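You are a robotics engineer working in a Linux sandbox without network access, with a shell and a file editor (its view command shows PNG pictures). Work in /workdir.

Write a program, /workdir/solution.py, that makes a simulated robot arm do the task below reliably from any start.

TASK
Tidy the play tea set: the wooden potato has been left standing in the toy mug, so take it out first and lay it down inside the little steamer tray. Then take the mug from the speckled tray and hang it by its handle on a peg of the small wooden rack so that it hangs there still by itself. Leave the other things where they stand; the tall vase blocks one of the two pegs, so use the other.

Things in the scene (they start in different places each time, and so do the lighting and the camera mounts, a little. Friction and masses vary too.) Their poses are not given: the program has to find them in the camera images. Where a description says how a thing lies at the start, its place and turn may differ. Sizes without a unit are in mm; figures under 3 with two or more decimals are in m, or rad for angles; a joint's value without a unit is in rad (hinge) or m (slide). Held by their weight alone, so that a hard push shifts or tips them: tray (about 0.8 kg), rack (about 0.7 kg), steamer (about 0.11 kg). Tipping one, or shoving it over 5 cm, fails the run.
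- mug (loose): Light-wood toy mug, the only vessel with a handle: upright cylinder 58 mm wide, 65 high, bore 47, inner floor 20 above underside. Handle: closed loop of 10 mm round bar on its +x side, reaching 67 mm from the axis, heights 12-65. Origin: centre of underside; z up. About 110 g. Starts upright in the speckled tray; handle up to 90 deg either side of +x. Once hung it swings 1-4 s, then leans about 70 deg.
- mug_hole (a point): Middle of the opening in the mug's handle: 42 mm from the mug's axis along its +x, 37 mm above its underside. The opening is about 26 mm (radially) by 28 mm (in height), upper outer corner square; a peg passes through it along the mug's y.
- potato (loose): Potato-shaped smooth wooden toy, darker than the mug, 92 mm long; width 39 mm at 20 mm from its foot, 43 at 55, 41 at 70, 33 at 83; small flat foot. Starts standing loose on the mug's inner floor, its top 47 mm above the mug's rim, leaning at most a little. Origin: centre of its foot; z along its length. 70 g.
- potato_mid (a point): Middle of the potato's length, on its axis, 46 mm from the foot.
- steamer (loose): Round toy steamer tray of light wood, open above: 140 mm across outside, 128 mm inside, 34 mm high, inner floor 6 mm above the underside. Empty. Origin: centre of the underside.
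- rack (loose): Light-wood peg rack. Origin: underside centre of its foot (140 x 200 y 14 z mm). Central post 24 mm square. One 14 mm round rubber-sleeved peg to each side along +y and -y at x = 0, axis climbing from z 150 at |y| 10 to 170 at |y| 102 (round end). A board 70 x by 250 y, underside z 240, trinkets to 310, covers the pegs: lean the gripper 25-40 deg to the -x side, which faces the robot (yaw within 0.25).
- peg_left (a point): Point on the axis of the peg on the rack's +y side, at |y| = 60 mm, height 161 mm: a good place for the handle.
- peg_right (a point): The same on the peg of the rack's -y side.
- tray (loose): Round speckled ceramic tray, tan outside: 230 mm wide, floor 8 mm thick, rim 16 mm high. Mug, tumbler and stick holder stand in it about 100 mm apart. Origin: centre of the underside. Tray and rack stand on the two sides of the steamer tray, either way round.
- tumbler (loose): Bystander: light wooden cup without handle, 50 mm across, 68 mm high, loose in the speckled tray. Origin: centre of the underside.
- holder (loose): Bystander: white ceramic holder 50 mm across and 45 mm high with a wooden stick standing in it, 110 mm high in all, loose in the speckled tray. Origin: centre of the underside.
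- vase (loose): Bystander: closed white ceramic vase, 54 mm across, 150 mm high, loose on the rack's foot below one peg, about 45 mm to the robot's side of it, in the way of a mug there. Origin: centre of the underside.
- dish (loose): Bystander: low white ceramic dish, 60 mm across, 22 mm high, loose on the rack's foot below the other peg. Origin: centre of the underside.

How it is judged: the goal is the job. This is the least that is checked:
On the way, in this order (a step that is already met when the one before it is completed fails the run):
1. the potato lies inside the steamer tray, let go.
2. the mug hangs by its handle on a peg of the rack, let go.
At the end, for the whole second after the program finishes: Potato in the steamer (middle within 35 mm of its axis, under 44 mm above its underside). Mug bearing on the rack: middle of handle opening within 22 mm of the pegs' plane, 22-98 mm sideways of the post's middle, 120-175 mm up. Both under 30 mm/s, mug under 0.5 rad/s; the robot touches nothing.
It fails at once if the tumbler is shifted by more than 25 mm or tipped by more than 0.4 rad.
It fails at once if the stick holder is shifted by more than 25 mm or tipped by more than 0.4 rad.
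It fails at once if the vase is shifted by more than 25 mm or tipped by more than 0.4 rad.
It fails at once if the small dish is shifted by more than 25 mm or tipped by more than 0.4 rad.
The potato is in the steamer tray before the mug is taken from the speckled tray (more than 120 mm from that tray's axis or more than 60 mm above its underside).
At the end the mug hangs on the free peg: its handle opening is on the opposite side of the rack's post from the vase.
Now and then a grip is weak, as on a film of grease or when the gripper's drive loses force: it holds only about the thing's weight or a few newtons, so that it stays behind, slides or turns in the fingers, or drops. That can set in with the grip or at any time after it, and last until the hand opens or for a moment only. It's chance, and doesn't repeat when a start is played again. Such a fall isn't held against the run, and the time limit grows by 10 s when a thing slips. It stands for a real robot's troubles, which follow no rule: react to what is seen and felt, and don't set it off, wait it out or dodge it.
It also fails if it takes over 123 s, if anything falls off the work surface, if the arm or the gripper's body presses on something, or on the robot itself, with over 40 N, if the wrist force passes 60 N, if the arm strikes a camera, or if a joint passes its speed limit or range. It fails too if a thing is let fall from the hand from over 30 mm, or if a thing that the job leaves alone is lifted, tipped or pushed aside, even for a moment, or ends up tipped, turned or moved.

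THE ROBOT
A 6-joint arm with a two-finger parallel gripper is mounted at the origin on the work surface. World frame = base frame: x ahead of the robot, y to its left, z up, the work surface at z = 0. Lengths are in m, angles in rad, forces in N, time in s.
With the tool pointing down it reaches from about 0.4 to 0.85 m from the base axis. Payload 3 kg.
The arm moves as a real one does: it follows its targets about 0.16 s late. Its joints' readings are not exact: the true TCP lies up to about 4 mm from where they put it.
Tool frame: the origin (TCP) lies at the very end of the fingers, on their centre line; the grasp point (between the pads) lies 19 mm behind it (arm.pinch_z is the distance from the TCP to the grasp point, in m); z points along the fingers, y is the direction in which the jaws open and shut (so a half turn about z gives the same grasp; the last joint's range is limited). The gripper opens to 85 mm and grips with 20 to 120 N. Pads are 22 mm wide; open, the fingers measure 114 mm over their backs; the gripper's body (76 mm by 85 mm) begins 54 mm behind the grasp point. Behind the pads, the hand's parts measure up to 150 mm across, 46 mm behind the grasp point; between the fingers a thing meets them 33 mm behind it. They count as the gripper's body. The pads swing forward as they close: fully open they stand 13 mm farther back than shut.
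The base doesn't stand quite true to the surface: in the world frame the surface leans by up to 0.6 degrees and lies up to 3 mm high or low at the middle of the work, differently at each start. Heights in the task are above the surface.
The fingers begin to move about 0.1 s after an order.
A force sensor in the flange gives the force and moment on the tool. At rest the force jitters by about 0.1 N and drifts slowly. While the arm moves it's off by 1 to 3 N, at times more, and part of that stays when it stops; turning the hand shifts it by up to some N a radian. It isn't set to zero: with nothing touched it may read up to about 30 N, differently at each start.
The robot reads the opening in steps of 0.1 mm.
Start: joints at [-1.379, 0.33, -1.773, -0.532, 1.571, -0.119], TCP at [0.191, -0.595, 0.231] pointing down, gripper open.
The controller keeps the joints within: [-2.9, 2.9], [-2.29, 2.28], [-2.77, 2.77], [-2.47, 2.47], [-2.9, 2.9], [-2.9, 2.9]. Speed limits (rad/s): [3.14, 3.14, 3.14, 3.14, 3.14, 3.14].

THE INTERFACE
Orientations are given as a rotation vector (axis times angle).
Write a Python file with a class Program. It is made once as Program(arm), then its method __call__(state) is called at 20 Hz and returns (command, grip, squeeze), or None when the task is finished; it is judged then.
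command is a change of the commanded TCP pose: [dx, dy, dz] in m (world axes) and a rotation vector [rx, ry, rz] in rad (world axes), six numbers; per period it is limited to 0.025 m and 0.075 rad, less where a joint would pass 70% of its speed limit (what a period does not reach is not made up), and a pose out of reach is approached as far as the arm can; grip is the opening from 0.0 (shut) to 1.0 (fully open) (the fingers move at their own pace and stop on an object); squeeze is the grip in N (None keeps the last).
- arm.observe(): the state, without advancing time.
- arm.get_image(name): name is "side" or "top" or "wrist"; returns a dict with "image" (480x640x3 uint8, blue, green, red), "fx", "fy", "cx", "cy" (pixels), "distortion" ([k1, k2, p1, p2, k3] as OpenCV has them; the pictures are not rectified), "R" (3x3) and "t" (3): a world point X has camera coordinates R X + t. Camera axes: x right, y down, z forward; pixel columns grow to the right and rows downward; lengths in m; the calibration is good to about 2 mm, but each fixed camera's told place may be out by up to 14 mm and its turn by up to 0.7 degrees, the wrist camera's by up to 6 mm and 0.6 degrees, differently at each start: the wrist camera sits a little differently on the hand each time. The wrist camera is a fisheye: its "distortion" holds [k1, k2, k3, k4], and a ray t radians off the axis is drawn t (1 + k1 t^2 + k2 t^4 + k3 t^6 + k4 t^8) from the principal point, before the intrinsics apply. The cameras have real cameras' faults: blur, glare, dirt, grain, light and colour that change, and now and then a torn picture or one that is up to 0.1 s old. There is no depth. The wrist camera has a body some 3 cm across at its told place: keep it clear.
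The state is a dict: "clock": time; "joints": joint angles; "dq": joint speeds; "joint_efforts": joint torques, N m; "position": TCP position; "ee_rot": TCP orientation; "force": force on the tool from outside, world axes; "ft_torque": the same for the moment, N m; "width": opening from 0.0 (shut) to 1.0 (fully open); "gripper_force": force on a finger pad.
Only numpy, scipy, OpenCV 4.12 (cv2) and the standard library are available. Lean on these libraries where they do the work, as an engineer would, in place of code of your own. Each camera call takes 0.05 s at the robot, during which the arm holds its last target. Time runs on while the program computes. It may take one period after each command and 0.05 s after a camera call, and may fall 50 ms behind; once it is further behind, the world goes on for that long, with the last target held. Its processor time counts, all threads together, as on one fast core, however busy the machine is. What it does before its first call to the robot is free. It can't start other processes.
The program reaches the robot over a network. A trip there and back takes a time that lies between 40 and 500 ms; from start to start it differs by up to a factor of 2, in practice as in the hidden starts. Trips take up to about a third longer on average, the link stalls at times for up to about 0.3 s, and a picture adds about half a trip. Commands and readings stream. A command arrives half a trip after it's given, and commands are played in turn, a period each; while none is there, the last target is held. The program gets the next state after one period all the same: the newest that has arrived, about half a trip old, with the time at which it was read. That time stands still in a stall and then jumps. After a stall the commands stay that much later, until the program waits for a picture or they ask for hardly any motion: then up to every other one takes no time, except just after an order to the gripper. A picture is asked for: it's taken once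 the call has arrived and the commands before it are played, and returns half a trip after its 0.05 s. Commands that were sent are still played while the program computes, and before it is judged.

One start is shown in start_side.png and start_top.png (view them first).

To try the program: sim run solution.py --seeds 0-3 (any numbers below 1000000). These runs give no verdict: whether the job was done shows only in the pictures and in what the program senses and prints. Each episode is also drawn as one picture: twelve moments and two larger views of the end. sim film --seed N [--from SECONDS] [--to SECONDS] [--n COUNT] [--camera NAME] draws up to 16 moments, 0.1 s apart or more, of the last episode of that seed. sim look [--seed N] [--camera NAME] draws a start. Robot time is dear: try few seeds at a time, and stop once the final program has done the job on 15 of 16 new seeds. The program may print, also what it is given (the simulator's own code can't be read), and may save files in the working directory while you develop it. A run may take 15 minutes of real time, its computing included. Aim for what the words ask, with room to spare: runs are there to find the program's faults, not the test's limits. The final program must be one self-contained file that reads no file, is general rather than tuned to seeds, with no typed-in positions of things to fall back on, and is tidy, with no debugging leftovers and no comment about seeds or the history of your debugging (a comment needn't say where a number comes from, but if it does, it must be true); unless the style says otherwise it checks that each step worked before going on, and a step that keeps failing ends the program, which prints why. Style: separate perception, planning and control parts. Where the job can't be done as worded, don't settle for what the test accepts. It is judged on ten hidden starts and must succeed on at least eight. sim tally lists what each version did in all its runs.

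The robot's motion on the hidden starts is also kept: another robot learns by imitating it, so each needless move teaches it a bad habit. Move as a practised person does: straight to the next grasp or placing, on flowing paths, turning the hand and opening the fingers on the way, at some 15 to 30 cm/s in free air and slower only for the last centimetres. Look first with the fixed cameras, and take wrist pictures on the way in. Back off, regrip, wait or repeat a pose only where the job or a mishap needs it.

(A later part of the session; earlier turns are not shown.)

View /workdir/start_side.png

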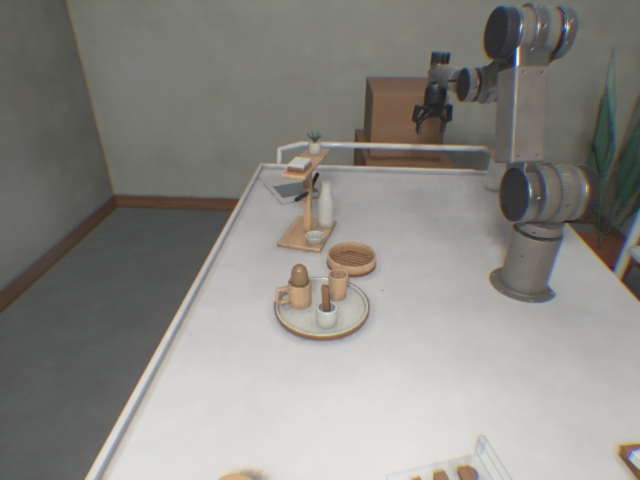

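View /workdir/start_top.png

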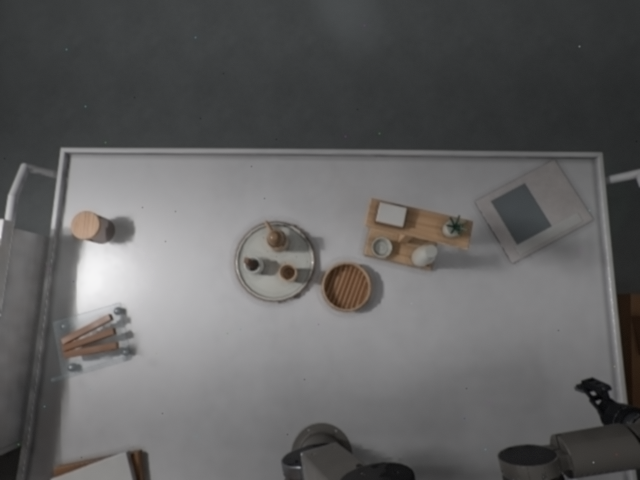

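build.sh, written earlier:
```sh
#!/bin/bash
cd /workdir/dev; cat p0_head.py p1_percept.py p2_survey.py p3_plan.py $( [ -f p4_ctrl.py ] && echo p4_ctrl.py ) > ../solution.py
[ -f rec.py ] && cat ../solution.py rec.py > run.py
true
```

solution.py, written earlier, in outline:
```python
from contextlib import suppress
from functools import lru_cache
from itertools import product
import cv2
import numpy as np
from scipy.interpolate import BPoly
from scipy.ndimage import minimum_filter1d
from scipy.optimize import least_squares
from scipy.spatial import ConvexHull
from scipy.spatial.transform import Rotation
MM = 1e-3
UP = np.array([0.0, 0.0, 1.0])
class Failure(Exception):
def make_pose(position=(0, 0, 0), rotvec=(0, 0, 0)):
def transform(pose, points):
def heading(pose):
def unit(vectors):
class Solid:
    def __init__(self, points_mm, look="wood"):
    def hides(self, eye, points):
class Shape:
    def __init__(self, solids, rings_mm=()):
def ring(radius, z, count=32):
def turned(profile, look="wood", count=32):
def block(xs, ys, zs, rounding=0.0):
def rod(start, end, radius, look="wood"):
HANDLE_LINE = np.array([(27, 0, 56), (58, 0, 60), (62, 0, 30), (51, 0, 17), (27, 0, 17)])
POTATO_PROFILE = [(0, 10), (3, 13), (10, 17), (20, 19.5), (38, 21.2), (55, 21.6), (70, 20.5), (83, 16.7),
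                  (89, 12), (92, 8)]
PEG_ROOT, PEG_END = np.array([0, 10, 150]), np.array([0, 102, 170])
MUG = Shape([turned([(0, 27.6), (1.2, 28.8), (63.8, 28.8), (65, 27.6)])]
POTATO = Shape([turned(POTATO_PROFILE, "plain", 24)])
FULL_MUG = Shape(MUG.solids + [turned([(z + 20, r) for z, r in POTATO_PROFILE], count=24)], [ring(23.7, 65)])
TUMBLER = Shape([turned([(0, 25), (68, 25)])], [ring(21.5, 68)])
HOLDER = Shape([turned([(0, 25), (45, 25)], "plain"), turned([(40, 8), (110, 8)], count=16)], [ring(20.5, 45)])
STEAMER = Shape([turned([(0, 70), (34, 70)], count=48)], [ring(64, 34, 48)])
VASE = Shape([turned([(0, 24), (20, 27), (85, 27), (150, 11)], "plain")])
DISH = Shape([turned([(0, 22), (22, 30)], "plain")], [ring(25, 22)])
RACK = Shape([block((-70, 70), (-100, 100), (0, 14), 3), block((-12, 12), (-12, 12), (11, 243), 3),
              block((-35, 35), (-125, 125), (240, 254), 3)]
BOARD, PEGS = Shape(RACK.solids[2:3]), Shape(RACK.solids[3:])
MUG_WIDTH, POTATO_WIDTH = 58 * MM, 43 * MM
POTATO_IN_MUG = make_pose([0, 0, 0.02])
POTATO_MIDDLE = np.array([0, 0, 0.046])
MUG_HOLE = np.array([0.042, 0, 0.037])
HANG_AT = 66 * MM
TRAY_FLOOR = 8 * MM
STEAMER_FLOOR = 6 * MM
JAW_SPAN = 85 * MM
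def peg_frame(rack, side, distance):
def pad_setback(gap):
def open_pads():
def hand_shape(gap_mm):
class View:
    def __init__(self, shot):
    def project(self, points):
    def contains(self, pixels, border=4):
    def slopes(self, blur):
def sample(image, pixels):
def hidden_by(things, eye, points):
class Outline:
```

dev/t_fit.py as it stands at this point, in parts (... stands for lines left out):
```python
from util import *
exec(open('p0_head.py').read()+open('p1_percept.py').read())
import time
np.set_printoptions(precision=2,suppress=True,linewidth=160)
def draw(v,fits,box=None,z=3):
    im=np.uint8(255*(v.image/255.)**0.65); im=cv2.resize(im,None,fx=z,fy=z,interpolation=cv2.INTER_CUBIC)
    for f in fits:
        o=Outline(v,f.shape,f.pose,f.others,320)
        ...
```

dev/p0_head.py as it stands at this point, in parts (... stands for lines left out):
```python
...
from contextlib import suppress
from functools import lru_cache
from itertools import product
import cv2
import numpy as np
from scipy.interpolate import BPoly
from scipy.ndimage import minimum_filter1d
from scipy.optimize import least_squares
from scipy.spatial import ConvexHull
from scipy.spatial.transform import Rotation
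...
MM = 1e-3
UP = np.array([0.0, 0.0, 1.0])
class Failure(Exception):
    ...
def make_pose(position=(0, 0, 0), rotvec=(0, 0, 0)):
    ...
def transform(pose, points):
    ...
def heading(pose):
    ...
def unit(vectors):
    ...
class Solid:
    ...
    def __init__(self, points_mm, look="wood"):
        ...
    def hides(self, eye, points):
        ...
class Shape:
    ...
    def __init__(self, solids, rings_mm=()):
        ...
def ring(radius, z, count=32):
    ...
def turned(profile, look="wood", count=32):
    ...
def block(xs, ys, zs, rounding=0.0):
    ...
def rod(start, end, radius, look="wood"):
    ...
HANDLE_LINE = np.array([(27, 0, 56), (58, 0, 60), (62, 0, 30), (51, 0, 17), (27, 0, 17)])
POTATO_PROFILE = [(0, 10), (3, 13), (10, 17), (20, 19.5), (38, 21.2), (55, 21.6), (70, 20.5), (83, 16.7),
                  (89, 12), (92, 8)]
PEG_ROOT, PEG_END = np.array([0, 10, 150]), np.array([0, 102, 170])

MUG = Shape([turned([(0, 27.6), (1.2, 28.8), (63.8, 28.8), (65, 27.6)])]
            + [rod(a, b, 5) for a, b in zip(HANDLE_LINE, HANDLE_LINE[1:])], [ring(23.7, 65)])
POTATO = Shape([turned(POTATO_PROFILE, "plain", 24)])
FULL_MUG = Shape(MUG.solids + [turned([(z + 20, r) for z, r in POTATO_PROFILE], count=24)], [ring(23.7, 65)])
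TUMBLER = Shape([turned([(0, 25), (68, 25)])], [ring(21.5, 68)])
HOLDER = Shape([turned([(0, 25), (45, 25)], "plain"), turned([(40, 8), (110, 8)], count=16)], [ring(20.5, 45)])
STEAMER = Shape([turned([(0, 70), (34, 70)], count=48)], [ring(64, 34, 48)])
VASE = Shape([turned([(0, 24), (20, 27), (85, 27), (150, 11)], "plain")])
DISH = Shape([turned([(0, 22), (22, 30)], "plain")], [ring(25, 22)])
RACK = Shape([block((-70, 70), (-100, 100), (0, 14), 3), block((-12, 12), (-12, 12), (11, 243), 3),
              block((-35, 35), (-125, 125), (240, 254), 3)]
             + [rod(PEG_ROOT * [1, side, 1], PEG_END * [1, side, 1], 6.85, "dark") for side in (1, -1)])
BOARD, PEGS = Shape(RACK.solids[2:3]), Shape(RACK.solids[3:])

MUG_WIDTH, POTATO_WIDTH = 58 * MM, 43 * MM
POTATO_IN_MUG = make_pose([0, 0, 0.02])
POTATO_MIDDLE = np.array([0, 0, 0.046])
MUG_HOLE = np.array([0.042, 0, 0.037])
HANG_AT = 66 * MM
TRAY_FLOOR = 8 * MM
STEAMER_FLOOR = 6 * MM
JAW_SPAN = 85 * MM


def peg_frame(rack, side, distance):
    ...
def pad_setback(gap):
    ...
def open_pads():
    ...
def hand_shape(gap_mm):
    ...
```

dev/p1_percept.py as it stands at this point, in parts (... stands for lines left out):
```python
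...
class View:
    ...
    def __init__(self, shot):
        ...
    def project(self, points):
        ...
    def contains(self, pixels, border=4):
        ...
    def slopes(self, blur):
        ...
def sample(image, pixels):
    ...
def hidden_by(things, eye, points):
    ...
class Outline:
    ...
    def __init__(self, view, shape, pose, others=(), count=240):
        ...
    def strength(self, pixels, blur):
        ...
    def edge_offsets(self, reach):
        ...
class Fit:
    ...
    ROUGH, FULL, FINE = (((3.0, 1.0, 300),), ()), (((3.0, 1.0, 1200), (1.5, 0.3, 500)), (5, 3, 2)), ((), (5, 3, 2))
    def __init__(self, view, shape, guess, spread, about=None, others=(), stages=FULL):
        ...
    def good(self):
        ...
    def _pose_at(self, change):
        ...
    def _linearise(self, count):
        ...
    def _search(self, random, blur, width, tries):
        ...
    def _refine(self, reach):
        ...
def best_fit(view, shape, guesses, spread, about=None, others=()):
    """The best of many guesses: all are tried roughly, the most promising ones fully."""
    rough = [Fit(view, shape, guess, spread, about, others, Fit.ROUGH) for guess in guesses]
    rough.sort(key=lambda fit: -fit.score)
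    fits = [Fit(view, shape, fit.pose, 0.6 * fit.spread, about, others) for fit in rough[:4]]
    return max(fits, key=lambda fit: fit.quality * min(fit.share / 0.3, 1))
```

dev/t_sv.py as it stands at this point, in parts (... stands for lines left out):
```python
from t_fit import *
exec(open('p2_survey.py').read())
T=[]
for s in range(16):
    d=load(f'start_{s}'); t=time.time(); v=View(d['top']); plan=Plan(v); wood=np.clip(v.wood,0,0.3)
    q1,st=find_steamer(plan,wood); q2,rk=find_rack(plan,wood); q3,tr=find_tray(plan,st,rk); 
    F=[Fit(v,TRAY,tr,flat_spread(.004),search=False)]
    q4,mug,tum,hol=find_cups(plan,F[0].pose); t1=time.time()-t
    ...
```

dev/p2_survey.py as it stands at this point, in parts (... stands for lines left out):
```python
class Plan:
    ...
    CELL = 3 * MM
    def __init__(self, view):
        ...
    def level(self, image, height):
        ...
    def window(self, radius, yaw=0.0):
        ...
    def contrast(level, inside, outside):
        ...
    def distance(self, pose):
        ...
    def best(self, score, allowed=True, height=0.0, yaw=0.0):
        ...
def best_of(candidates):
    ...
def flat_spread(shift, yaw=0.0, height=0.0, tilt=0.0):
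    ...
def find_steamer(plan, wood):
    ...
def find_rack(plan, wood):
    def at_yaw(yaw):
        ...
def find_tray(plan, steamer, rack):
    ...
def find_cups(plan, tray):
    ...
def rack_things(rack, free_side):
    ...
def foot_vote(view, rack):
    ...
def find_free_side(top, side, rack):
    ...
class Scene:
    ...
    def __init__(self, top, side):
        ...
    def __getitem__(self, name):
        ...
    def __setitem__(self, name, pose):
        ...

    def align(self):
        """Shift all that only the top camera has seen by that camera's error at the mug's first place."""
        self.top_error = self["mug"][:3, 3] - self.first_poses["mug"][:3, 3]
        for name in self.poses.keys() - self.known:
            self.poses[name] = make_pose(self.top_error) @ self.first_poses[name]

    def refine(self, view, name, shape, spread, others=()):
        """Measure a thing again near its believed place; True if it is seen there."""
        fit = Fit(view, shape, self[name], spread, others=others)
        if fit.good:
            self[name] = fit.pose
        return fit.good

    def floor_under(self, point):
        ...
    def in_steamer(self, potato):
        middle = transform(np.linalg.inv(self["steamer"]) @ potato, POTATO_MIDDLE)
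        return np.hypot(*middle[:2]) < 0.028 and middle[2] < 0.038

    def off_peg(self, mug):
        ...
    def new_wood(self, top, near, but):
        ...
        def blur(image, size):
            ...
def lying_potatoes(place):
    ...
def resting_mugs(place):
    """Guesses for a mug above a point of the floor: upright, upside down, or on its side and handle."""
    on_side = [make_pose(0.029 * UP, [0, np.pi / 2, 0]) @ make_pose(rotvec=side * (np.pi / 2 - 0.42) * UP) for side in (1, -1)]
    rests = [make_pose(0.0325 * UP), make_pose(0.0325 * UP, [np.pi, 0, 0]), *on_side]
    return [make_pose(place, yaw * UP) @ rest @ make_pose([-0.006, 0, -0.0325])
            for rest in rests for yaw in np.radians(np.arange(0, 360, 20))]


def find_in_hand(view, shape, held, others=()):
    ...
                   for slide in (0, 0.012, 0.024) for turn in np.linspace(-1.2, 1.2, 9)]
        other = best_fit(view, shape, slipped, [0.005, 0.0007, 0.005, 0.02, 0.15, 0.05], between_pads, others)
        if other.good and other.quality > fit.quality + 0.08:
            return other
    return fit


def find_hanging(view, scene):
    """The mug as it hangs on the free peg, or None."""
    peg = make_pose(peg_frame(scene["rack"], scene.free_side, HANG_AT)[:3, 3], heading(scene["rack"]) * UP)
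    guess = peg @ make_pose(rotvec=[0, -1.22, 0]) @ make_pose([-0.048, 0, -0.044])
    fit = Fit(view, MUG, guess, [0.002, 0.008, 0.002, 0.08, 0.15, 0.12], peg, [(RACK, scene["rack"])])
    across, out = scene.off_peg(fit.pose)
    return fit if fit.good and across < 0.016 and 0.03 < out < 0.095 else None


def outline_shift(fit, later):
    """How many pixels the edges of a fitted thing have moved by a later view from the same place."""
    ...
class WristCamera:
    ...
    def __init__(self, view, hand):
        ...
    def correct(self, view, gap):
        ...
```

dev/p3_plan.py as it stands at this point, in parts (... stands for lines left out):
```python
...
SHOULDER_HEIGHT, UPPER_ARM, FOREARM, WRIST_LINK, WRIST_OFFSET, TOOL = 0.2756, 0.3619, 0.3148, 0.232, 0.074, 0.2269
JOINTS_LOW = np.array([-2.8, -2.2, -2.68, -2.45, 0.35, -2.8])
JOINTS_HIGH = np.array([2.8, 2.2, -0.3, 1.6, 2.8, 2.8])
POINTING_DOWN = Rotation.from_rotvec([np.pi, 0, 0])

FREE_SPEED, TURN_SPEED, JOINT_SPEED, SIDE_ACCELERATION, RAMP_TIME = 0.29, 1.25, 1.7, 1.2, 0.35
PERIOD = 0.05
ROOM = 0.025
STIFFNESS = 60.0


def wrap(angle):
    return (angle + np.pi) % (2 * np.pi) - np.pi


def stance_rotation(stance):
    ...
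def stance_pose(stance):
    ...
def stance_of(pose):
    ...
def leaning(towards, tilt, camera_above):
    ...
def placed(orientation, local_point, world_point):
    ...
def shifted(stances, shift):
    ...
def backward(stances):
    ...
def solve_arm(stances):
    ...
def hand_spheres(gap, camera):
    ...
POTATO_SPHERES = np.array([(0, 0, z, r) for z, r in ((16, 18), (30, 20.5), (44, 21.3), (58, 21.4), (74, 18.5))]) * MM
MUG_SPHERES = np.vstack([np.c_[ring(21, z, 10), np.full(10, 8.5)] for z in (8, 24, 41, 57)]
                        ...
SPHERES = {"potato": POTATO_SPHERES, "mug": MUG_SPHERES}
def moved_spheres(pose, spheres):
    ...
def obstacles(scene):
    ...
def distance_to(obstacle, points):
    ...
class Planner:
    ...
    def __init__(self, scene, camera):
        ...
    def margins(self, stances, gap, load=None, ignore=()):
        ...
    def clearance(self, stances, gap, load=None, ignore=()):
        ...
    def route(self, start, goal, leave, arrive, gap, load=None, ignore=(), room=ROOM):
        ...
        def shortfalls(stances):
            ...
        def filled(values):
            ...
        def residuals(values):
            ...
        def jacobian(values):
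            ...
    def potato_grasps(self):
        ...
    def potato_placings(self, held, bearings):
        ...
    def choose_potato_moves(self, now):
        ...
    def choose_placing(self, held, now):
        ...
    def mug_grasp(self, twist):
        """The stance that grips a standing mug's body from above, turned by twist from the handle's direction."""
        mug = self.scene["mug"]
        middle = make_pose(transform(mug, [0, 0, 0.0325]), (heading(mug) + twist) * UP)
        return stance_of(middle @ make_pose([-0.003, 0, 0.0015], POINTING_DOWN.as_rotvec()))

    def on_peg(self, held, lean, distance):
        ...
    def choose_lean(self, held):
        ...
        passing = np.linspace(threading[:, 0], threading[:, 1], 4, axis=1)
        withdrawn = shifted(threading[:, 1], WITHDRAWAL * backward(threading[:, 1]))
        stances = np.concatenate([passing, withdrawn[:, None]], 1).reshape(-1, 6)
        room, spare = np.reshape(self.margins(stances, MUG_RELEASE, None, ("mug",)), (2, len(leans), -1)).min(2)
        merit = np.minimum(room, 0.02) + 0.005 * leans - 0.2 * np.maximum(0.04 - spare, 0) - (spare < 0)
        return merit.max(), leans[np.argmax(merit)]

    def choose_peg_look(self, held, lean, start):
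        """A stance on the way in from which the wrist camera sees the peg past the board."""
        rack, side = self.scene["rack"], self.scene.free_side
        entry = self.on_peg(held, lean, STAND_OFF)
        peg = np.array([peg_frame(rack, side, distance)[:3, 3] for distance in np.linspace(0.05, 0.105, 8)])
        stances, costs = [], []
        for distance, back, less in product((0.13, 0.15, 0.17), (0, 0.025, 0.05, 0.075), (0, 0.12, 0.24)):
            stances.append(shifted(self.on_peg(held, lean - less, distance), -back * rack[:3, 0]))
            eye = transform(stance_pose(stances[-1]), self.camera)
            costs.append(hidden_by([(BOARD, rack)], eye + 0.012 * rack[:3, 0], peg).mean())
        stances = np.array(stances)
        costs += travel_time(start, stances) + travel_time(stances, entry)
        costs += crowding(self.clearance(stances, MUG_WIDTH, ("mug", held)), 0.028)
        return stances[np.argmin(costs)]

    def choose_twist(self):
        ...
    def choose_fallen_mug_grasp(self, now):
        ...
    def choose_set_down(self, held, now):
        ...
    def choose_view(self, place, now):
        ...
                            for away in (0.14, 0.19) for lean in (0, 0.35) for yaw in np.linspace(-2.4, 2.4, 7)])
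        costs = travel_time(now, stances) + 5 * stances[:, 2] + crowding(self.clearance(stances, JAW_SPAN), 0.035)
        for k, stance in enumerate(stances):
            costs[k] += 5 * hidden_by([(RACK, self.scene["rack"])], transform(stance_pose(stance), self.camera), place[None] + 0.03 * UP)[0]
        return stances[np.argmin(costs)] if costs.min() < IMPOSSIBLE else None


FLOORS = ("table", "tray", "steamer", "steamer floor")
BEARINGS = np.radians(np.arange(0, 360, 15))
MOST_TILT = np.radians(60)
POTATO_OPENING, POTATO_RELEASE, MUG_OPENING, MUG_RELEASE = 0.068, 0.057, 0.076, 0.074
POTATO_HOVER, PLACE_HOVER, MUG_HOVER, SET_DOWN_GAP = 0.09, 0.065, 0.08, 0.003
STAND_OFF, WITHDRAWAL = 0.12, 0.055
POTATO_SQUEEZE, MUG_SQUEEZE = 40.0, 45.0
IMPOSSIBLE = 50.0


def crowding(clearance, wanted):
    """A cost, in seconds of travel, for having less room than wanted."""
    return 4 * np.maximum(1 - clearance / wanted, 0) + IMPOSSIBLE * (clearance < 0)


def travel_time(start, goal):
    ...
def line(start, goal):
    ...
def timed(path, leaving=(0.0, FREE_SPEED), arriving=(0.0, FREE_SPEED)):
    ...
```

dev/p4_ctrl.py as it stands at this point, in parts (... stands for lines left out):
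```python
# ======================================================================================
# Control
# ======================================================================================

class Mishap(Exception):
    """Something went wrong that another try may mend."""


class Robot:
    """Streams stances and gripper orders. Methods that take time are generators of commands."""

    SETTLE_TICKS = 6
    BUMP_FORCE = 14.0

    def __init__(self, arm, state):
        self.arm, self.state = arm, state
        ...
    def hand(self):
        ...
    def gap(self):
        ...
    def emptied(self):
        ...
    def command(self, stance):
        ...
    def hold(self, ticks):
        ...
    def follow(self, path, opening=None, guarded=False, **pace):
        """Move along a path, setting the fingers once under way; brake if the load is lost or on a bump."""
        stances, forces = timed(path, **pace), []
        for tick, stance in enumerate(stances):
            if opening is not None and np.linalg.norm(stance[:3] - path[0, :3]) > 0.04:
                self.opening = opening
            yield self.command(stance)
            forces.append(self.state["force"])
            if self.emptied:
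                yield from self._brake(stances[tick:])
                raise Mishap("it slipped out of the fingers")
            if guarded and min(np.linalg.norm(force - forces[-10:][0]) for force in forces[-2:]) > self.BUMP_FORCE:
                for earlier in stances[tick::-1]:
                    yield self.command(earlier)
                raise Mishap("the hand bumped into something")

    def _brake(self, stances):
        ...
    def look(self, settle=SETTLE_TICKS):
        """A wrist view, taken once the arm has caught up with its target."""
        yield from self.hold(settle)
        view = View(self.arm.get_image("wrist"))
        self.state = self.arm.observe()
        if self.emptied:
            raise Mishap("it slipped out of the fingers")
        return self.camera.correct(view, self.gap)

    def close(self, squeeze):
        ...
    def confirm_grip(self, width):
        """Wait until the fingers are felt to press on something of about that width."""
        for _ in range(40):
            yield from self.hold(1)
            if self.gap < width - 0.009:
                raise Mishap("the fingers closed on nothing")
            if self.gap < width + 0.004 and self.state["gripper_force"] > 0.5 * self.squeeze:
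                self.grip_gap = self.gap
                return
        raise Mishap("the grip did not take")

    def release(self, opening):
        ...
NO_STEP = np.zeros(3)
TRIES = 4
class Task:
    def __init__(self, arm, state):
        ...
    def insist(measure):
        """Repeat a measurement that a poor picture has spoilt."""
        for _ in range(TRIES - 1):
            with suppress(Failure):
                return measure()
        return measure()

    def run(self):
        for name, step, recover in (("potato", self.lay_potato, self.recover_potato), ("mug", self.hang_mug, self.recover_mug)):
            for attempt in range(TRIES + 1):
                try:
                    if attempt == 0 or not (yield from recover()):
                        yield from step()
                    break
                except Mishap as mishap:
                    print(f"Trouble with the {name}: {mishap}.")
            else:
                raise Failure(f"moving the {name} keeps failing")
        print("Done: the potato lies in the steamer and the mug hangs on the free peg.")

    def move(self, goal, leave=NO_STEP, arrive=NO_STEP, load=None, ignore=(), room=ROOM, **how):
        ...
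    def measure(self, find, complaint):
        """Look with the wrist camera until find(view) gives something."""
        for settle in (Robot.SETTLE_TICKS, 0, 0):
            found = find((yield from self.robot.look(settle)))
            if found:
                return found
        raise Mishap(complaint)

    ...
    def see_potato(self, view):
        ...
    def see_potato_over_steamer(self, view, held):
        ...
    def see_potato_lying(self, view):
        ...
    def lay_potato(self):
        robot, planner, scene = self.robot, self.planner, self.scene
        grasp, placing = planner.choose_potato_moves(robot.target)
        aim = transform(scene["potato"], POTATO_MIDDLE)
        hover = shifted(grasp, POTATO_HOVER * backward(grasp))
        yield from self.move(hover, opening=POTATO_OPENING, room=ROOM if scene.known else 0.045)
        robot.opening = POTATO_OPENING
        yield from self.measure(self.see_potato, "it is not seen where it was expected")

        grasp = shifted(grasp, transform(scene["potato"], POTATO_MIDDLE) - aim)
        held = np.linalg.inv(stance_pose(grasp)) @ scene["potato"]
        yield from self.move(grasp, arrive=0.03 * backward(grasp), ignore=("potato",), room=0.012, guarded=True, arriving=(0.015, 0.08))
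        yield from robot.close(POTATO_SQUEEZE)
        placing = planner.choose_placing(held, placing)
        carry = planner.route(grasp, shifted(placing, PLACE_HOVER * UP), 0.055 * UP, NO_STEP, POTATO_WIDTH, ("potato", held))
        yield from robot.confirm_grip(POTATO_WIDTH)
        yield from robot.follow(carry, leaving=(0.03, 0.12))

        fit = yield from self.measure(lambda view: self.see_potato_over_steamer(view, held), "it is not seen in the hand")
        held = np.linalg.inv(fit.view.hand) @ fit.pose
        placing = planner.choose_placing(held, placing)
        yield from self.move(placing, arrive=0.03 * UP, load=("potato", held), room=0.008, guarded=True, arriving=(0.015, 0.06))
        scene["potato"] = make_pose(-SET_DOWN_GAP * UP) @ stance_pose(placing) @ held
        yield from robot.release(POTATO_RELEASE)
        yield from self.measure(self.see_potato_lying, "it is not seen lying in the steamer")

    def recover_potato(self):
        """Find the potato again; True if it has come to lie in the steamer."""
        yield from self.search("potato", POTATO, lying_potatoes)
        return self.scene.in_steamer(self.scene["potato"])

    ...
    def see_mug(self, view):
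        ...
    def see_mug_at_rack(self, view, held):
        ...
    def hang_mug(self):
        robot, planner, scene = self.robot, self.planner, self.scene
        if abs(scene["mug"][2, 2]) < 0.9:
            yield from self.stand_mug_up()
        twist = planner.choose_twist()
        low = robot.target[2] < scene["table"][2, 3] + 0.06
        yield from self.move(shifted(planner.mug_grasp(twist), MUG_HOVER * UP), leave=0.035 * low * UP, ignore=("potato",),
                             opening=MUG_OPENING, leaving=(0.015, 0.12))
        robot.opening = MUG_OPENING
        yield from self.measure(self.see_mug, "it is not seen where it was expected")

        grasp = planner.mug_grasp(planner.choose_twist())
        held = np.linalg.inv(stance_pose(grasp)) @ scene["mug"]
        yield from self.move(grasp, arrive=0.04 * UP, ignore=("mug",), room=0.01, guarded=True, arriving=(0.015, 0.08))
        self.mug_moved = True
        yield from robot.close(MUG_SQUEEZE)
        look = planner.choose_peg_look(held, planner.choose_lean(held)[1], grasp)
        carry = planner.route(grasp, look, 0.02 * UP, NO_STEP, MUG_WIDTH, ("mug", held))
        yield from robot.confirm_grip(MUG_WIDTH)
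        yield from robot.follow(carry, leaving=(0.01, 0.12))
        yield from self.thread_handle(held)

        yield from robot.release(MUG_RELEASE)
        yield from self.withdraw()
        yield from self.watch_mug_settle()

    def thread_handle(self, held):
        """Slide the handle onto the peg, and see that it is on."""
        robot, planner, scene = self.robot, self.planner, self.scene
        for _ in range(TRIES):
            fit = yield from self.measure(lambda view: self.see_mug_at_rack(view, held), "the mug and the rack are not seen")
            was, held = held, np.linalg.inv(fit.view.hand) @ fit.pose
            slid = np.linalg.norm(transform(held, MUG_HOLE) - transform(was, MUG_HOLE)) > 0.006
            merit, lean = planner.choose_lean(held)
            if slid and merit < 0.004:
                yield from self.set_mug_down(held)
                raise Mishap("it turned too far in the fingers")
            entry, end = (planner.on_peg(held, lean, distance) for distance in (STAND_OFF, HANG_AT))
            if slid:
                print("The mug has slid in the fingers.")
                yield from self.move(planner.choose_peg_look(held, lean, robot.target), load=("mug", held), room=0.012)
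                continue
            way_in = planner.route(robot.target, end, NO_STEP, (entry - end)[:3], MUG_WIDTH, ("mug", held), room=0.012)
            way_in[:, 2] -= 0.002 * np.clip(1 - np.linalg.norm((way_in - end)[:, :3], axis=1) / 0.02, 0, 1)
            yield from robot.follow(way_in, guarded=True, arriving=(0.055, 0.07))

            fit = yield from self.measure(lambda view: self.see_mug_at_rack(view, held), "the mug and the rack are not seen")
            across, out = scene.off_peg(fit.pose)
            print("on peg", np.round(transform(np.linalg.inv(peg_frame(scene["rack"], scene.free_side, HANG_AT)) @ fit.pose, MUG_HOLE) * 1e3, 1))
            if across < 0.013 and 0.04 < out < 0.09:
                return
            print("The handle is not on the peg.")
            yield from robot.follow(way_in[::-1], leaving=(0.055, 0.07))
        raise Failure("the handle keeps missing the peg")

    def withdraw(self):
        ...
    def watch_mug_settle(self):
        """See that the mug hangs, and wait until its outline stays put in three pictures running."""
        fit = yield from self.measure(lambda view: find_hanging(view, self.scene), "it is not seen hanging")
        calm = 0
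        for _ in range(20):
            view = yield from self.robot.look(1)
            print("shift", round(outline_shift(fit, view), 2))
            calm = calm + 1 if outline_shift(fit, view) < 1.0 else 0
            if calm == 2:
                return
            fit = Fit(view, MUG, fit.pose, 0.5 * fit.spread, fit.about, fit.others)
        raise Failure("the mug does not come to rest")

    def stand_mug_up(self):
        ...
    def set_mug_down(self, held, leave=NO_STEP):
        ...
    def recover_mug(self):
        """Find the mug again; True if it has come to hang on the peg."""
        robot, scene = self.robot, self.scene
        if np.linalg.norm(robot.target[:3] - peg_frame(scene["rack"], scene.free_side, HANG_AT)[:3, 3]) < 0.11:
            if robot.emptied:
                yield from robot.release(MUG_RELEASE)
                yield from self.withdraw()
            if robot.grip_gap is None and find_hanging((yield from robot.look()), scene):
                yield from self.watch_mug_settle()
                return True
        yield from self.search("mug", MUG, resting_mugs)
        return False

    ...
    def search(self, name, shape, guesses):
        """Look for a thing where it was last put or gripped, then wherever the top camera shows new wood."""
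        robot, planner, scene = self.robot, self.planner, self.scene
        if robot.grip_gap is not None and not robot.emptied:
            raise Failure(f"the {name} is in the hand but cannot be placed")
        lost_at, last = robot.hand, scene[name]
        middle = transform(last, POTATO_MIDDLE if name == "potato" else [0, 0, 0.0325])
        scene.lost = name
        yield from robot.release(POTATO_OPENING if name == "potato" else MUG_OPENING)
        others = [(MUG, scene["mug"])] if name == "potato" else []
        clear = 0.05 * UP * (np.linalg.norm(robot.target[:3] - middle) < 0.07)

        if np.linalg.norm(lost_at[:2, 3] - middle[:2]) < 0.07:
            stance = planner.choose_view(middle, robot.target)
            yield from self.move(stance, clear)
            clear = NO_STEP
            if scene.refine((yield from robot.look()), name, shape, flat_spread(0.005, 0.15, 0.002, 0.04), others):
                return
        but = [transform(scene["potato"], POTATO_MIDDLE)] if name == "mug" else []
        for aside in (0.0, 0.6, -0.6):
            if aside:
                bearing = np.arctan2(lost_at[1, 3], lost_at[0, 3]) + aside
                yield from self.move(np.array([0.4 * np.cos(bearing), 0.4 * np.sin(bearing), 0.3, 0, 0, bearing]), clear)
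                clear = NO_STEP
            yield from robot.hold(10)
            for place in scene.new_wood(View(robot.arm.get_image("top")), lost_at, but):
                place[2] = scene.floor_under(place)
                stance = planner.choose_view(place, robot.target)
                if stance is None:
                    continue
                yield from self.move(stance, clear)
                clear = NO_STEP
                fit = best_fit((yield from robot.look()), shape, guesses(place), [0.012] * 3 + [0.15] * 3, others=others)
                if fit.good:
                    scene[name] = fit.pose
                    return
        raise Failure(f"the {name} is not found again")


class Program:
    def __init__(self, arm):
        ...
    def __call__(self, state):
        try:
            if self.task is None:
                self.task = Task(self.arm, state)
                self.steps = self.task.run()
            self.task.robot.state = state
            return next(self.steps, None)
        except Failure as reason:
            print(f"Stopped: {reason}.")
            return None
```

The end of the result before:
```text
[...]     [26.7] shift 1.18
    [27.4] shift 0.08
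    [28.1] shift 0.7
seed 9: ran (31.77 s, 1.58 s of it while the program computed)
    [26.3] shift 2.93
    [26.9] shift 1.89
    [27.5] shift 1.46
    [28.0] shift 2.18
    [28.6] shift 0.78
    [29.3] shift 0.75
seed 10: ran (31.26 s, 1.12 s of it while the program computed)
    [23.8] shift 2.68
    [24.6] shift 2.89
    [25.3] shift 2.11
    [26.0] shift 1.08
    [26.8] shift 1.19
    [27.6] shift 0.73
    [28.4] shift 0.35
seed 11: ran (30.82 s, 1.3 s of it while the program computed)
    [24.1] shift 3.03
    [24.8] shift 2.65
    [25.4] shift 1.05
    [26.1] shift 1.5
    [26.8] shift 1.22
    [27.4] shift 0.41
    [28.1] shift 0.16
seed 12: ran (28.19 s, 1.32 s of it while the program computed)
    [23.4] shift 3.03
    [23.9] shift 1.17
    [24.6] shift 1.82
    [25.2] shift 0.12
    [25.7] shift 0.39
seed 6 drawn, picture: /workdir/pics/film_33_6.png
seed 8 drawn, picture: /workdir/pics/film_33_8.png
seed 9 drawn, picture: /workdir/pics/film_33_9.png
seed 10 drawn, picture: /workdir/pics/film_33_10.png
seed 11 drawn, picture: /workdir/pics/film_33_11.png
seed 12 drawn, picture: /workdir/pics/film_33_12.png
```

```bash
cd /workdir/dev && python3 - <<'P'
import re
def sub(path, old, new):
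    s=open(path).read(); assert s.count(old)==1,(path,old,s.count(old)); open(path,'w').write(s.replace(old,new))
sub('p0_head.py','TUMBLER = Shape([turned([(0, 25), (68, 25)])], [ring(21.5, 68)])','TUMBLER = Shape([turned([(0, 22.9), (65.5, 25.2)])], [ring(21.5, 65.5)])')
sub('p0_head.py','HOLDER = Shape([turned([(0, 25), (45, 25)], "plain"), turned([(40, 8), (110, 8)], count=16)], [ring(20.5, 45)])',
 'HOLDER = Shape([turned([(0, 25), (43.5, 25)], "plain"), turned([(40, 8), (110, 8)], count=16)], [ring(19.5, 43.5)])')
sub('p0_head.py','VASE = Shape(','STEAMER_WALL = Shape([block((62, 70), (-35, 35), (0, 35))])\nVASE = Shape(')
sub('p0_head.py','MUG_HOLE = np','MUG_MIDDLE = np.array([0, 0, 0.0325])\nMUG_HOLE = np')
open('p1_percept.py','w').write(open('p1_percept.py').read()) if False else None
sub('p1_percept.py','''    return max(fits, key=lambda fit: fit.quality * min(fit.share / 0.3, 1))
''','''    return max(fits, key=lambda fit: fit.quality * min(fit.share / 0.3, 1))


def locate(view, shape, guess, spread, about=None, others=(), step=0.0):
    """A fit near the guess or, if that is poor and a step is given, the best on a level grid around it."""
    fit = Fit(view, shape, guess, spread, about, others)
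    if fit.good or not step:
        return fit
    grid = [make_pose([x, y, 0]) @ guess for x, y in product((-step, 0, step), repeat=2)]
    return best_fit(view, shape, grid, spread, about, others)
''')
sub('p2_survey.py','''    def refine(self, view, name, shape, spread, others=()):
        """Measure a thing again near its believed place; True if it is seen there."""
        fit = Fit(view, shape, self[name], spread, others=others)''','''    def refine(self, view, name, shape, spread, others=(), step=0.0):
        """Measure a thing again near its believed place; True if it is seen there."""
        fit = locate(view, shape, self[name], spread, None, others, step)''')
sub('p2_survey.py','< 0.028 and middle[2] < 0.038','< 0.034 and middle[2] < 0.036')
sub('p2_survey.py','''def find_hanging(view, scene):
    """The mug as it hangs on the free peg, or None."""
    peg = make_pose(peg_frame(scene["rack"], scene.free_side, HANG_AT)[:3, 3], heading(scene["rack"]) * UP)
    guess = peg @ make_pose(rotvec=[0, -1.22, 0]) @ make_pose([-0.048, 0, -0.044])
    fit = Fit(view, MUG, guess, [0.002, 0.008, 0.002, 0.08, 0.15, 0.12], peg, [(RACK, scene["rack"])])
''','''def find_laid_potato(view, scene):
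    """The potato where it was just laid down, partly hidden by the steamer's near wall."""
    steamer, potato = scene["steamer"], scene["potato"]
    x, y, _ = view.camera[:3, 3] - steamer[:3, 3]
    wall = (STEAMER_WALL, make_pose(steamer[:3, 3], np.arctan2(y, x) * UP))
    return locate(view, POTATO, potato, [0.002] * 3 + [0.04] * 3, make_pose(transform(potato, POTATO_MIDDLE)), [wall], 0.003)


def find_hanging(view, scene):
    """The mug as it hangs or swings on the free peg, or None. It faces the way it was last held."""
    rack = scene["rack"]
    facing = heading(rack) + np.pi * (scene["mug"][:3, 1] @ rack[:3, 1] < 0)
    peg = make_pose(peg_frame(rack, scene.free_side, HANG_AT)[:3, 3], facing * UP)
    guesses = [peg @ make_pose(rotvec=yaw * UP) @ make_pose(rotvec=[0, -lean, 0]) @ make_pose([-0.048, 0, -0.045])
               for lean in (0.85, 1.05, 1.25, 1.45) for yaw in (-0.15, 0, 0.15)]
    fit = best_fit(view, MUG, guesses, [0.0015, 0.007, 0.0015, 0.05, 0.1, 0.08], peg, [(RACK, rack)])
''')
sub('p2_survey.py','''    rests = [make_pose(0.0325 * UP), make_pose(0.0325 * UP, [np.pi, 0, 0]), *on_side]''','''    rests = [make_pose(MUG_MIDDLE), make_pose(MUG_MIDDLE, [np.pi, 0, 0]), *on_side]''')
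sub('p2_survey.py','make_pose([-0.006, 0, -0.0325])','make_pose([-0.006, 0, 0] - MUG_MIDDLE)')
sub('p3_plan.py','transform(mug, [0, 0, 0.0325])','transform(mug, MUG_MIDDLE)')
# constants to the top of the planning part
s=open('p3_plan.py').read()
a=s.index('FLOORS = ("table"'); b=s.index('def crowding')
consts=s[a:b].rstrip()+'\n'; s=s[:a]+s[b:]
consts=consts.replace('POTATO_SQUEEZE, MUG_SQUEEZE = 40.0, 45.0\n','')
s=s.replace('STIFFNESS = 60.0\n','STIFFNESS = 60.0\n'+consts)
open('p3_plan.py','w').write(s)
P
cat > p4_ctrl.py <<'EOF'
# ======================================================================================
# Control
# ======================================================================================

POTATO_SQUEEZE, MUG_SQUEEZE, FIRM_SQUEEZE = 40.0, 45.0, 70.0
BUMP_FORCE = 14.0
EMPTY_GAP = 0.018
SETTLE_TICKS = 6


class Mishap(Exception):
    """Something went wrong that another try may mend."""


class Robot:
    """Streams stances and gripper orders. Methods that take time are generators of commands."""

    def __init__(self, arm, state):
        self.arm, self.state = arm, state
        self.target = stance_of(self.hand)
        self.opening, self.squeeze = JAW_SPAN, POTATO_SQUEEZE
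        self.grip_gap = None
        self.last_held_at = self.hand
        self.camera = None

    @property
    def hand(self):
        return make_pose(self.state["position"], self.state["ee_rot"])

    @property
    def gap(self):
        return self.state["width"] * JAW_SPAN

    @property
    def holding(self):
        return self.grip_gap is not None and self.gap >= EMPTY_GAP

    @property
    def emptied(self):
        """Whether the fingers have fallen shut since they gripped something."""
        return self.grip_gap is not None and self.gap < EMPTY_GAP

    def update(self, state):
        """Take in a reading; a grip that is felt to weaken is tightened."""
        self.state = state
        if self.holding:
            if self.gap > self.grip_gap - 0.005:
                self.last_held_at = self.hand
            if state["gripper_force"] < 0.7 * self.squeeze:
                self.squeeze = FIRM_SQUEEZE

    def command(self, stance):
        turn = stance_rotation(stance) * stance_rotation(self.target).inv()
        change = np.r_[stance[:3] - self.target[:3], turn.as_rotvec()]
        self.target = stance
        return change, self.opening / JAW_SPAN, self.squeeze

    def hold(self, ticks):
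        for _ in range(ticks):
            yield self.command(self.target)

    def follow(self, path, opening=None, guarded=False, **pace):
        """Move along a path, setting the fingers once under way. Brake if the load is lost; go back on a bump."""
        stances, forces = timed(path, **pace), []
        for tick, stance in enumerate(stances):
            if opening is not None and np.linalg.norm(stance[:3] - path[0, :3]) > 0.04:
                self.opening = opening
            yield self.command(stance)
            forces.append(self.state["force"])
            if self.emptied:
                yield from self._brake(stances[tick:])
                raise Mishap("it slipped out of the fingers")
            if guarded and min(np.linalg.norm(force - forces[-10:][0]) for force in forces[-2:]) > BUMP_FORCE:
                for earlier in stances[tick::-1]:
                    yield self.command(earlier)
                raise Mishap("the hand bumped into something")
        if opening is not None:
            self.opening = opening

    def _brake(self, stances):
        ticks = np.arange(len(stances))
        for progress in np.cumsum([0.8, 0.6, 0.4, 0.2]):
            yield self.command(np.array([np.interp(progress, ticks, column) for column in stances.T]))

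    def look(self, settle=SETTLE_TICKS):
        """A wrist view, taken once the arm has caught up with its target."""
        yield from self.hold(settle)
        view = View(self.arm.get_image("wrist"))
        self.update(self.arm.observe())
        if self.emptied:
            raise Mishap("it slipped out of the fingers")
        return self.camera.correct(view, self.gap)

    def close(self, squeeze):
        yield from self.hold(2)
        self.opening, self.squeeze = 0.0, squeeze
        yield from self.hold(1)

    def confirm_grip(self, width):
        """Go on as soon as the fingers are felt to press on something of about that width."""
        for _ in range(40):
            yield from self.hold(1)
            if self.gap < width - 0.009:
                raise Mishap("the fingers closed on nothing")
            if self.gap < width + 0.004 and self.state["gripper_force"] > 0.5 * self.squeeze:
                self.grip_gap, self.last_held_at = self.gap, self.hand
                return
        raise Mishap("the grip did not take")

    def release(self, opening):
        yield from self.hold(2)
        self.opening, self.grip_gap = opening, None
        yield from self.hold(4)


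# ======================================================================================
# The task
# ======================================================================================

NO_STEP = np.zeros(3)
TRIES = 6


class Task:
    """The steps of the job. A step that meets a Mishap is taken up again from the state it left."""

    def __init__(self, arm, state):
        self.robot = robot = Robot(arm, state)
        self.scene = self.insist(lambda: Scene(View(arm.get_image("top")), View(arm.get_image("side"))))
        robot.camera = self.insist(lambda: WristCamera(View(arm.get_image("wrist")), robot.hand))
        self.planner = Planner(self.scene, robot.camera.told[:3, 3])
        self.held = None
        self.mug_touched = False

    @staticmethod
    def insist(measure):
        """Repeat a measurement that a poor picture has spoilt."""
        for _ in range(TRIES - 1):
            with suppress(Failure):
                return measure()
        return measure()

    def run(self):
        yield from self.persist("potato", self.lay_potato, self.recover_potato)
        yield from self.persist("mug", self.hang_mug, self.recover_mug)
        print("Done: the potato lies in the steamer and the mug hangs on the free peg.")

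    def persist(self, name, step, recover):
        for attempt in range(TRIES):
            try:
                done = attempt > 0 and not self.robot.holding and (yield from recover())
                if not done:
                    yield from step()
                return
            except Mishap as mishap:
                print(f"Trouble with the {name}: {mishap}.")
        raise Failure(f"moving the {name} keeps failing")

    def move(self, goal, leave=NO_STEP, arrive=NO_STEP, load=None, ignore=(), room=ROOM, **how):
        """Plan a path and follow it. load is the name of the thing in the hand."""
        robot = self.robot
        gap = robot.grip_gap or max(robot.opening, how.get("opening", 0))
        path = self.planner.route(robot.target, goal, leave, arrive, gap, load and (load, self.held), ignore, room)
        yield from robot.follow(path, **how)

    def rise_if_low(self):
        """A first straight piece upward, for a hand whose fingers are down among things."""
        return 0.035 * UP * (self.robot.target[2] < self.scene["table"][2, 3] + 0.06)

    def measure(self, find, complaint):
        """Look with the wrist camera until find(view) gives something."""
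        for settle in (SETTLE_TICKS, 0, 0):
            found = find((yield from self.robot.look(settle)))
            if found:
                return found
        raise Mishap(complaint)

    def note_held(self, fit):
        """Keep where a fit puts the load in the hand."""
        self.held = np.linalg.inv(fit.view.hand) @ fit.pose

    def withdraw(self):
        target = self.robot.target
        yield from self.robot.follow(line(target, shifted(target, WITHDRAWAL * backward(target))), leaving=(0.02, 0.12))

    # ---- the potato ----

    def lay_potato(self):
        robot, scene = self.robot, self.scene
        if not robot.holding:
            yield from self.fetch_potato()
        self.note_held((yield from self.measure(self.see_potato_over_steamer, "it is not seen in the hand")))
        placing = self.planner.choose_placing(self.held, robot.target)
        scene["potato"] = make_pose(-SET_DOWN_GAP * UP) @ stance_pose(placing) @ self.held
        yield from self.move(placing, arrive=0.03 * UP, load="potato", room=0.008, guarded=True, arriving=(0.015, 0.06))
        yield from robot.release(POTATO_RELEASE)
        yield from self.measure(self.see_potato_lying, "it is not seen lying in the steamer")

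    def fetch_potato(self):
        """Take the potato and bring it over the steamer."""
        robot, planner, scene = self.robot, self.planner, self.scene
        grasp, placing = planner.choose_potato_moves(robot.target)
        aim = transform(scene["potato"], POTATO_MIDDLE)
        yield from self.move(shifted(grasp, POTATO_HOVER * backward(grasp)), self.rise_if_low(),
                             room=ROOM if scene.known else 0.045, opening=POTATO_OPENING)
        yield from self.measure(self.see_potato, "it is not seen where it was expected")

        grasp = shifted(grasp, transform(scene["potato"], POTATO_MIDDLE) - aim)
        self.held = np.linalg.inv(stance_pose(grasp)) @ scene["potato"]
        yield from self.move(grasp, arrive=0.03 * backward(grasp), ignore=("potato",), room=0.012,
                             guarded=True, arriving=(0.015, 0.08))
        yield from robot.close(POTATO_SQUEEZE)
        above = shifted(planner.choose_placing(self.held, placing), PLACE_HOVER * UP)
        carry = planner.route(grasp, above, 0.055 * UP, NO_STEP, POTATO_WIDTH, ("potato", self.held))
        yield from robot.confirm_grip(POTATO_WIDTH)
        yield from robot.follow(carry, leaving=(0.03, 0.12))

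    def see_potato(self, view):
        scene = self.scene
        if "potato" in scene.known:
            spread = flat_spread(0.003, 0.03, 0.002, 0.03)
            return scene.refine(view, "potato", POTATO, spread, [(MUG, scene["mug"])], 0.005)
        if not scene.refine(view, "mug", FULL_MUG, flat_spread(0.012, 0.1, 0.003, 0.005), step=0.015):
            return False
        scene.align()
        scene["potato"] = scene["mug"] @ POTATO_IN_MUG
        scene.refine(view, "potato", POTATO, flat_spread(0.001, 0, 0.0005, 0.02), [(MUG, scene["mug"])])
        return True

    def see_potato_over_steamer(self, view):
        fit = find_in_hand(view, POTATO, self.held)
        self.scene.refine(view, "steamer", STEAMER, flat_spread(0.005, 0, 0.002, 0.005), [(POTATO, fit.pose)], 0.008)
        return fit if fit.quality > 0.3 else None

    def see_potato_lying(self, view):
        fit = find_laid_potato(view, self.scene)
        if fit.quality < 0.32:
            return False
        self.scene["potato"] = fit.pose
        return self.scene.in_steamer(fit.pose)

    def recover_potato(self):
        """Find the potato again; True if it has come to lie in the steamer."""
        if "potato" not in self.scene.known:
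            return False
        found = yield from self.search("potato", POTATO, POTATO_MIDDLE, lying_potatoes, POTATO_OPENING)
        return found and self.scene.in_steamer(self.scene["potato"])

    # ---- the mug ----

    def hang_mug(self):
        robot = self.robot
        if robot.holding:
            look = self.planner.choose_peg_look(self.held, robot.target)
            yield from self.move(look, load="mug", room=0.012)
        else:
            if abs(self.scene["mug"][2, 2]) < 0.9:
                yield from self.stand_mug_up()
            yield from self.fetch_mug()
        yield from self.thread_handle()
        yield from robot.release(MUG_RELEASE)
        yield from self.withdraw()
        yield from self.watch_mug_settle()

    def fetch_mug(self):
        """Take the mug and bring it to where the wrist camera sees the free peg."""
        robot, planner, scene = self.robot, self.planner, self.scene
        hover = shifted(planner.mug_grasp(planner.choose_twist()), MUG_HOVER * UP)
        yield from self.move(hover, self.rise_if_low(), ignore=("potato",), opening=MUG_OPENING, leaving=(0.015, 0.12))
        yield from self.measure(self.see_mug, "it is not seen where it was expected")

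        grasp = planner.mug_grasp(planner.choose_twist())
        self.held = np.linalg.inv(stance_pose(grasp)) @ scene["mug"]
        yield from self.move(grasp, arrive=0.04 * UP, ignore=("mug",), room=0.01, guarded=True, arriving=(0.015, 0.08))
        self.mug_touched = True
        yield from robot.close(MUG_SQUEEZE)
        look = planner.choose_peg_look(self.held, grasp)
        carry = planner.route(grasp, look, 0.02 * UP, NO_STEP, MUG_WIDTH, ("mug", self.held))
        yield from robot.confirm_grip(MUG_WIDTH)
        yield from robot.follow(carry, leaving=(0.01, 0.12))

    def see_mug(self, view):
        scene = self.scene
        before = scene["mug"]
        if not scene.refine(view, "mug", MUG, flat_spread(0.004, 0.1, 0.002, 0.005), step=0.008):
            return False
        if not self.mug_touched and np.linalg.norm((scene["mug"] - before)[:3, 3]) < 0.01:
            scene.align()
        scene.refine(view, "holder", HOLDER, flat_spread(0.003, 0, 0.001))
        scene.refine(view, "tumbler", TUMBLER, flat_spread(0.002, 0, 0.001))
        return True

    def see_mug_at_rack(self, view):
        scene = self.scene
        fit = find_in_hand(view, MUG, self.held, [(RACK, scene["rack"])])
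        known = "rack" in scene.known
        spread = flat_spread(0.003, 0.008, 0.002, 0.006) if known else flat_spread(0.006, 0.015, 0.003, 0.008)
        others = [(MUG, fit.pose), *rack_things(scene["rack"], scene.free_side)]
        return fit if fit.good and scene.refine(view, "rack", RACK, spread, others, 0.008) else None

    def thread_handle(self):
        """Slide the handle onto the peg, and see that it is on."""
        robot, planner, scene = self.robot, self.planner, self.scene
        hole = transform(self.held, MUG_HOLE)
        self.note_held((yield from self.measure(self.see_mug_at_rack, "it is not seen together with the rack")))
        merit, lean = planner.choose_lean(self.held)
        if np.linalg.norm(transform(self.held, MUG_HOLE) - hole) > 0.006:
            if merit < 0.004:
                yield from self.set_mug_down()
            raise Mishap("it has slid in the fingers")

        entry, end = (planner.on_peg(self.held, lean, distance) for distance in (STAND_OFF, HANG_AT))
        way_in = planner.route(robot.target, end, NO_STEP, (entry - end)[:3], MUG_WIDTH, ("mug", self.held), room=0.012)
        way_in[:, 2] -= 0.002 * np.clip(1 - np.linalg.norm((way_in - end)[:, :3], axis=1) / 0.02, 0, 1)
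        scene["mug"] = stance_pose(end) @ self.held
        yield from robot.follow(way_in, guarded=True, arriving=(0.055, 0.07))
        try:
            yield from self.measure(self.see_mug_on_peg, "its handle is not seen on the peg")
        except Mishap:
            if robot.holding:
                yield from robot.follow(way_in[::-1], leaving=(0.055, 0.07))
            raise

    def see_mug_on_peg(self, view):
        fit = self.see_mug_at_rack(view)
        if fit is None:
            return False
        across, out = self.scene.off_peg(fit.pose)
        return across < 0.013 and 0.04 < out < 0.09

    def watch_mug_settle(self):
        """See that the mug hangs, and wait until its outline stays put. Uneven pauses keep a swing from hiding."""
        fit = yield from self.measure(lambda view: find_hanging(view, self.scene), "it is not seen hanging")
        calm = 0
        for count in range(30):
            view = yield from self.robot.look(1 + 2 * (count % 3))
            calm = calm + 1 if outline_shift(fit, view) < 1.0 else 0
            if calm == 3:
                return
            fit = Fit(view, MUG, fit.pose, 0.5 * fit.spread, fit.about, fit.others)
            if fit.quality < 0.25:
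                fit = yield from self.measure(lambda later: find_hanging(later, self.scene), "it has left the peg")
        raise Failure("the mug does not come to rest")

    def stand_mug_up(self):
        robot = self.robot
        grasp = self.planner.choose_fallen_mug_grasp(robot.target)
        self.held = np.linalg.inv(stance_pose(grasp)) @ self.scene["mug"]
        robot.opening = JAW_SPAN
        yield from self.move(grasp, arrive=0.05 * UP, room=0.015, guarded=True, arriving=(0.02, 0.07))
        yield from robot.close(MUG_SQUEEZE)
        yield from robot.confirm_grip(MUG_WIDTH)
        yield from self.set_mug_down(0.04 * UP)

    def set_mug_down(self, leave=NO_STEP):
        robot, planner = self.robot, self.planner
        stance = planner.choose_set_down(self.held, robot.target)
        yield from self.move(shifted(stance, PLACE_HOVER * UP), leave, load="mug")
        fit = find_in_hand((yield from robot.look()), MUG, self.held)
        if fit.good:
            self.note_held(fit)
            stance = planner.choose_set_down(self.held, stance)
        self.scene["mug"] = make_pose(-SET_DOWN_GAP * UP) @ stance_pose(stance) @ self.held
        yield from self.move(stance, arrive=0.03 * UP, load="mug", room=0.01, guarded=True, arriving=(0.015, 0.05))
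        yield from robot.release(JAW_SPAN)
        yield from self.withdraw()

    def recover_mug(self):
        """Find the mug again; True if it has come to hang on the peg."""
        robot, scene = self.robot, self.scene
        from_peg = np.linalg.norm(robot.target[:3] - peg_frame(scene["rack"], scene.free_side, HANG_AT)[:3, 3])
        if "rack" in scene.known and from_peg < 0.11:
            if robot.emptied:
                yield from robot.release(MUG_RELEASE)
                yield from self.withdraw()
            if find_hanging((yield from robot.look()), scene):
                yield from self.watch_mug_settle()
                return True
        yield from self.search("mug", MUG, MUG_MIDDLE, resting_mugs, MUG_OPENING)
        return False

    # ---- finding a thing again ----

    def search(self, name, shape, middle, guesses, opening):
        """Open the hand and find a thing again; False if it has only stayed behind, so that no search is needed."""
        robot, scene = self.robot, self.scene
        last = scene[name]
        place = transform(last, middle)
        lost_at = robot.last_held_at if robot.emptied else robot.hand
        nearby = np.linalg.norm(lost_at[:2, 3] - place[:2]) < 0.08
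        gripped_here = robot.opening == 0 and np.linalg.norm(lost_at[:3, 3] - place) < 0.065 and place[2] < 0.09
        yield from robot.release(opening)
        if gripped_here and not (name == "potato" and scene.in_steamer(last)):
            return False

        scene.lost = name
        if nearby and (yield from self.inspect(name, shape, place, [last], guesses)):
            return True
        but = [transform(scene["potato"], POTATO_MIDDLE)] if name == "mug" else []
        for aside in (0.0, 0.6, -0.6):
            if aside:
                bearing = np.arctan2(lost_at[1, 3], lost_at[0, 3]) + aside
                away = np.array([0.4 * np.cos(bearing), 0.4 * np.sin(bearing), 0.3, 0, 0, bearing])
                yield from self.move(away, self.rise_if_low())
            yield from robot.hold(10)
            for spot in scene.new_wood(View(robot.arm.get_image("top")), lost_at, but):
                if (yield from self.inspect(name, shape, spot, [], guesses)):
                    return True
            if not aside and not nearby and (yield from self.inspect(name, shape, place, [last], guesses)):
                return True
        raise Failure(f"the {name} is not found again")

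    def inspect(self, name, shape, place, likely, guesses):
        """Look down on a place for a thing, in the likely poses or at rest there in any way."""
        robot, scene = self.robot, self.scene
        place = np.r_[place[:2], scene.floor_under(place)]
        stance = self.planner.choose_view(place, robot.target)
        if stance is None:
            return False
        yield from self.move(stance, self.rise_if_low())
        view = yield from robot.look()
        others = [(MUG, scene["mug"])] if name == "potato" else []
        fit = best_fit(view, shape, likely + guesses(place), [0.012] * 3 + [0.15] * 3, others=others)
        if fit.good:
            scene[name] = fit.pose
        return fit.good


class Program:
    def __init__(self, arm):
        self.arm = arm
        self.task = self.steps = None

    def __call__(self, state):
        try:
            if self.task is None:
                self.task = Task(self.arm, state)
                self.steps = self.task.run()
            self.task.robot.update(state)
            return next(self.steps, None)
        except Failure as reason:
            print(f"Stopped: {reason}.")
            return None
EOF
python3 - <<'P'
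def sub(path, old, new):
    s=open(path).read(); assert s.count(old)==1,(path,old,s.count(old)); open(path,'w').write(s.replace(old,new))
sub('p3_plan.py','''    def choose_peg_look(self, held, lean, start):''','''    def choose_peg_look(self, held, start):''')
sub('p3_plan.py','''        rack, side = self.scene["rack"], self.scene.free_side
        entry =''','''        rack, side = self.scene["rack"], self.scene.free_side
        _, lean = self.choose_lean(held)
        entry =''')
P
grep -n "choose_peg_look" *.py; ./build.sh; python3 -c "import sys; sys.path.insert(0,'/workdir'); import solution"; cat replay.py | head -50
```

```text
mc.py:29:        look=P.choose_peg_look(hm,lean,m); go('torack',m,look,.02*UP,Z,.058,('mug',hm)); e,f=(P.on_peg(hm,lean,d) for d in (STAND_OFF,HANG_AT)); go('thread',look,f,Z,(e-f)[:3],.058,('mug',hm),(),.012,arriving=(.055,.07))
p3_plan.py:349:    def choose_peg_look(self, held, start):
p4_ctrl.py:254:            look = self.planner.choose_peg_look(self.held, robot.target)
p4_ctrl.py:277:        look = planner.choose_peg_look(self.held, grasp)
run.py:1005:    def choose_peg_look(self, held, lean, start):
run.py:1361:        look = planner.choose_peg_look(held, planner.choose_lean(held)[1], grasp)
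run.py:1385:                yield from self.move(planner.choose_peg_look(held, lean, robot.target), load=("mug", held), room=0.012)
from show import *
for s in sys.argv[1:]:
    rec=load(f'run_{s}'); seen=set(); P={}; out=[]
    for f in rec['fits']:
        k=(f['shot'],f['shape'])
        if f['hand'] is None or k in seen or not f['shape'] or f['shape'] in('HOLDER','TUMBLER'): continue
        seen.add(k); v=view_of(rec,f['shot']); g=Fit(v,getattr(S,f['shape']),f['guess'],f['spread'],f['about'],others(f)); P.setdefault(f['shape'],[]).append(g)
        out.append(f"{f['shape'][:4]} {g.quality:.2f}")
    a,b=P['FULL_MUG'][0],P['MUG'][0]; d=unit(a.pose[:3,3]+[0,0,.05]-a.view.camera[:3,3])
    H=[transform(np.linalg.inv(g.view.hand)@g.pose,MUG_HOLE)*1e3 for g in P['MUG'][1:3]]
    print(s,' '.join(out[:13])); print('    P1-P4',(a.pose-b.pose)[:3,3]*1e3,'along',round((a.pose-b.pose)[:3,3]@d*1e3,1),'dz',round(d[2],2),'hole in hand',*H,'rack2-1',np.diff([peg_frame(g.pose,1,0)[:3,3] for g in P['RACK'][:2]],axis=0)*1e3,'z',np.array([b.pose[2,3]-.008,P['STEAMER'][0].pose[2,3],P['RACK'][0].pose[2,3]])*1e3)
```

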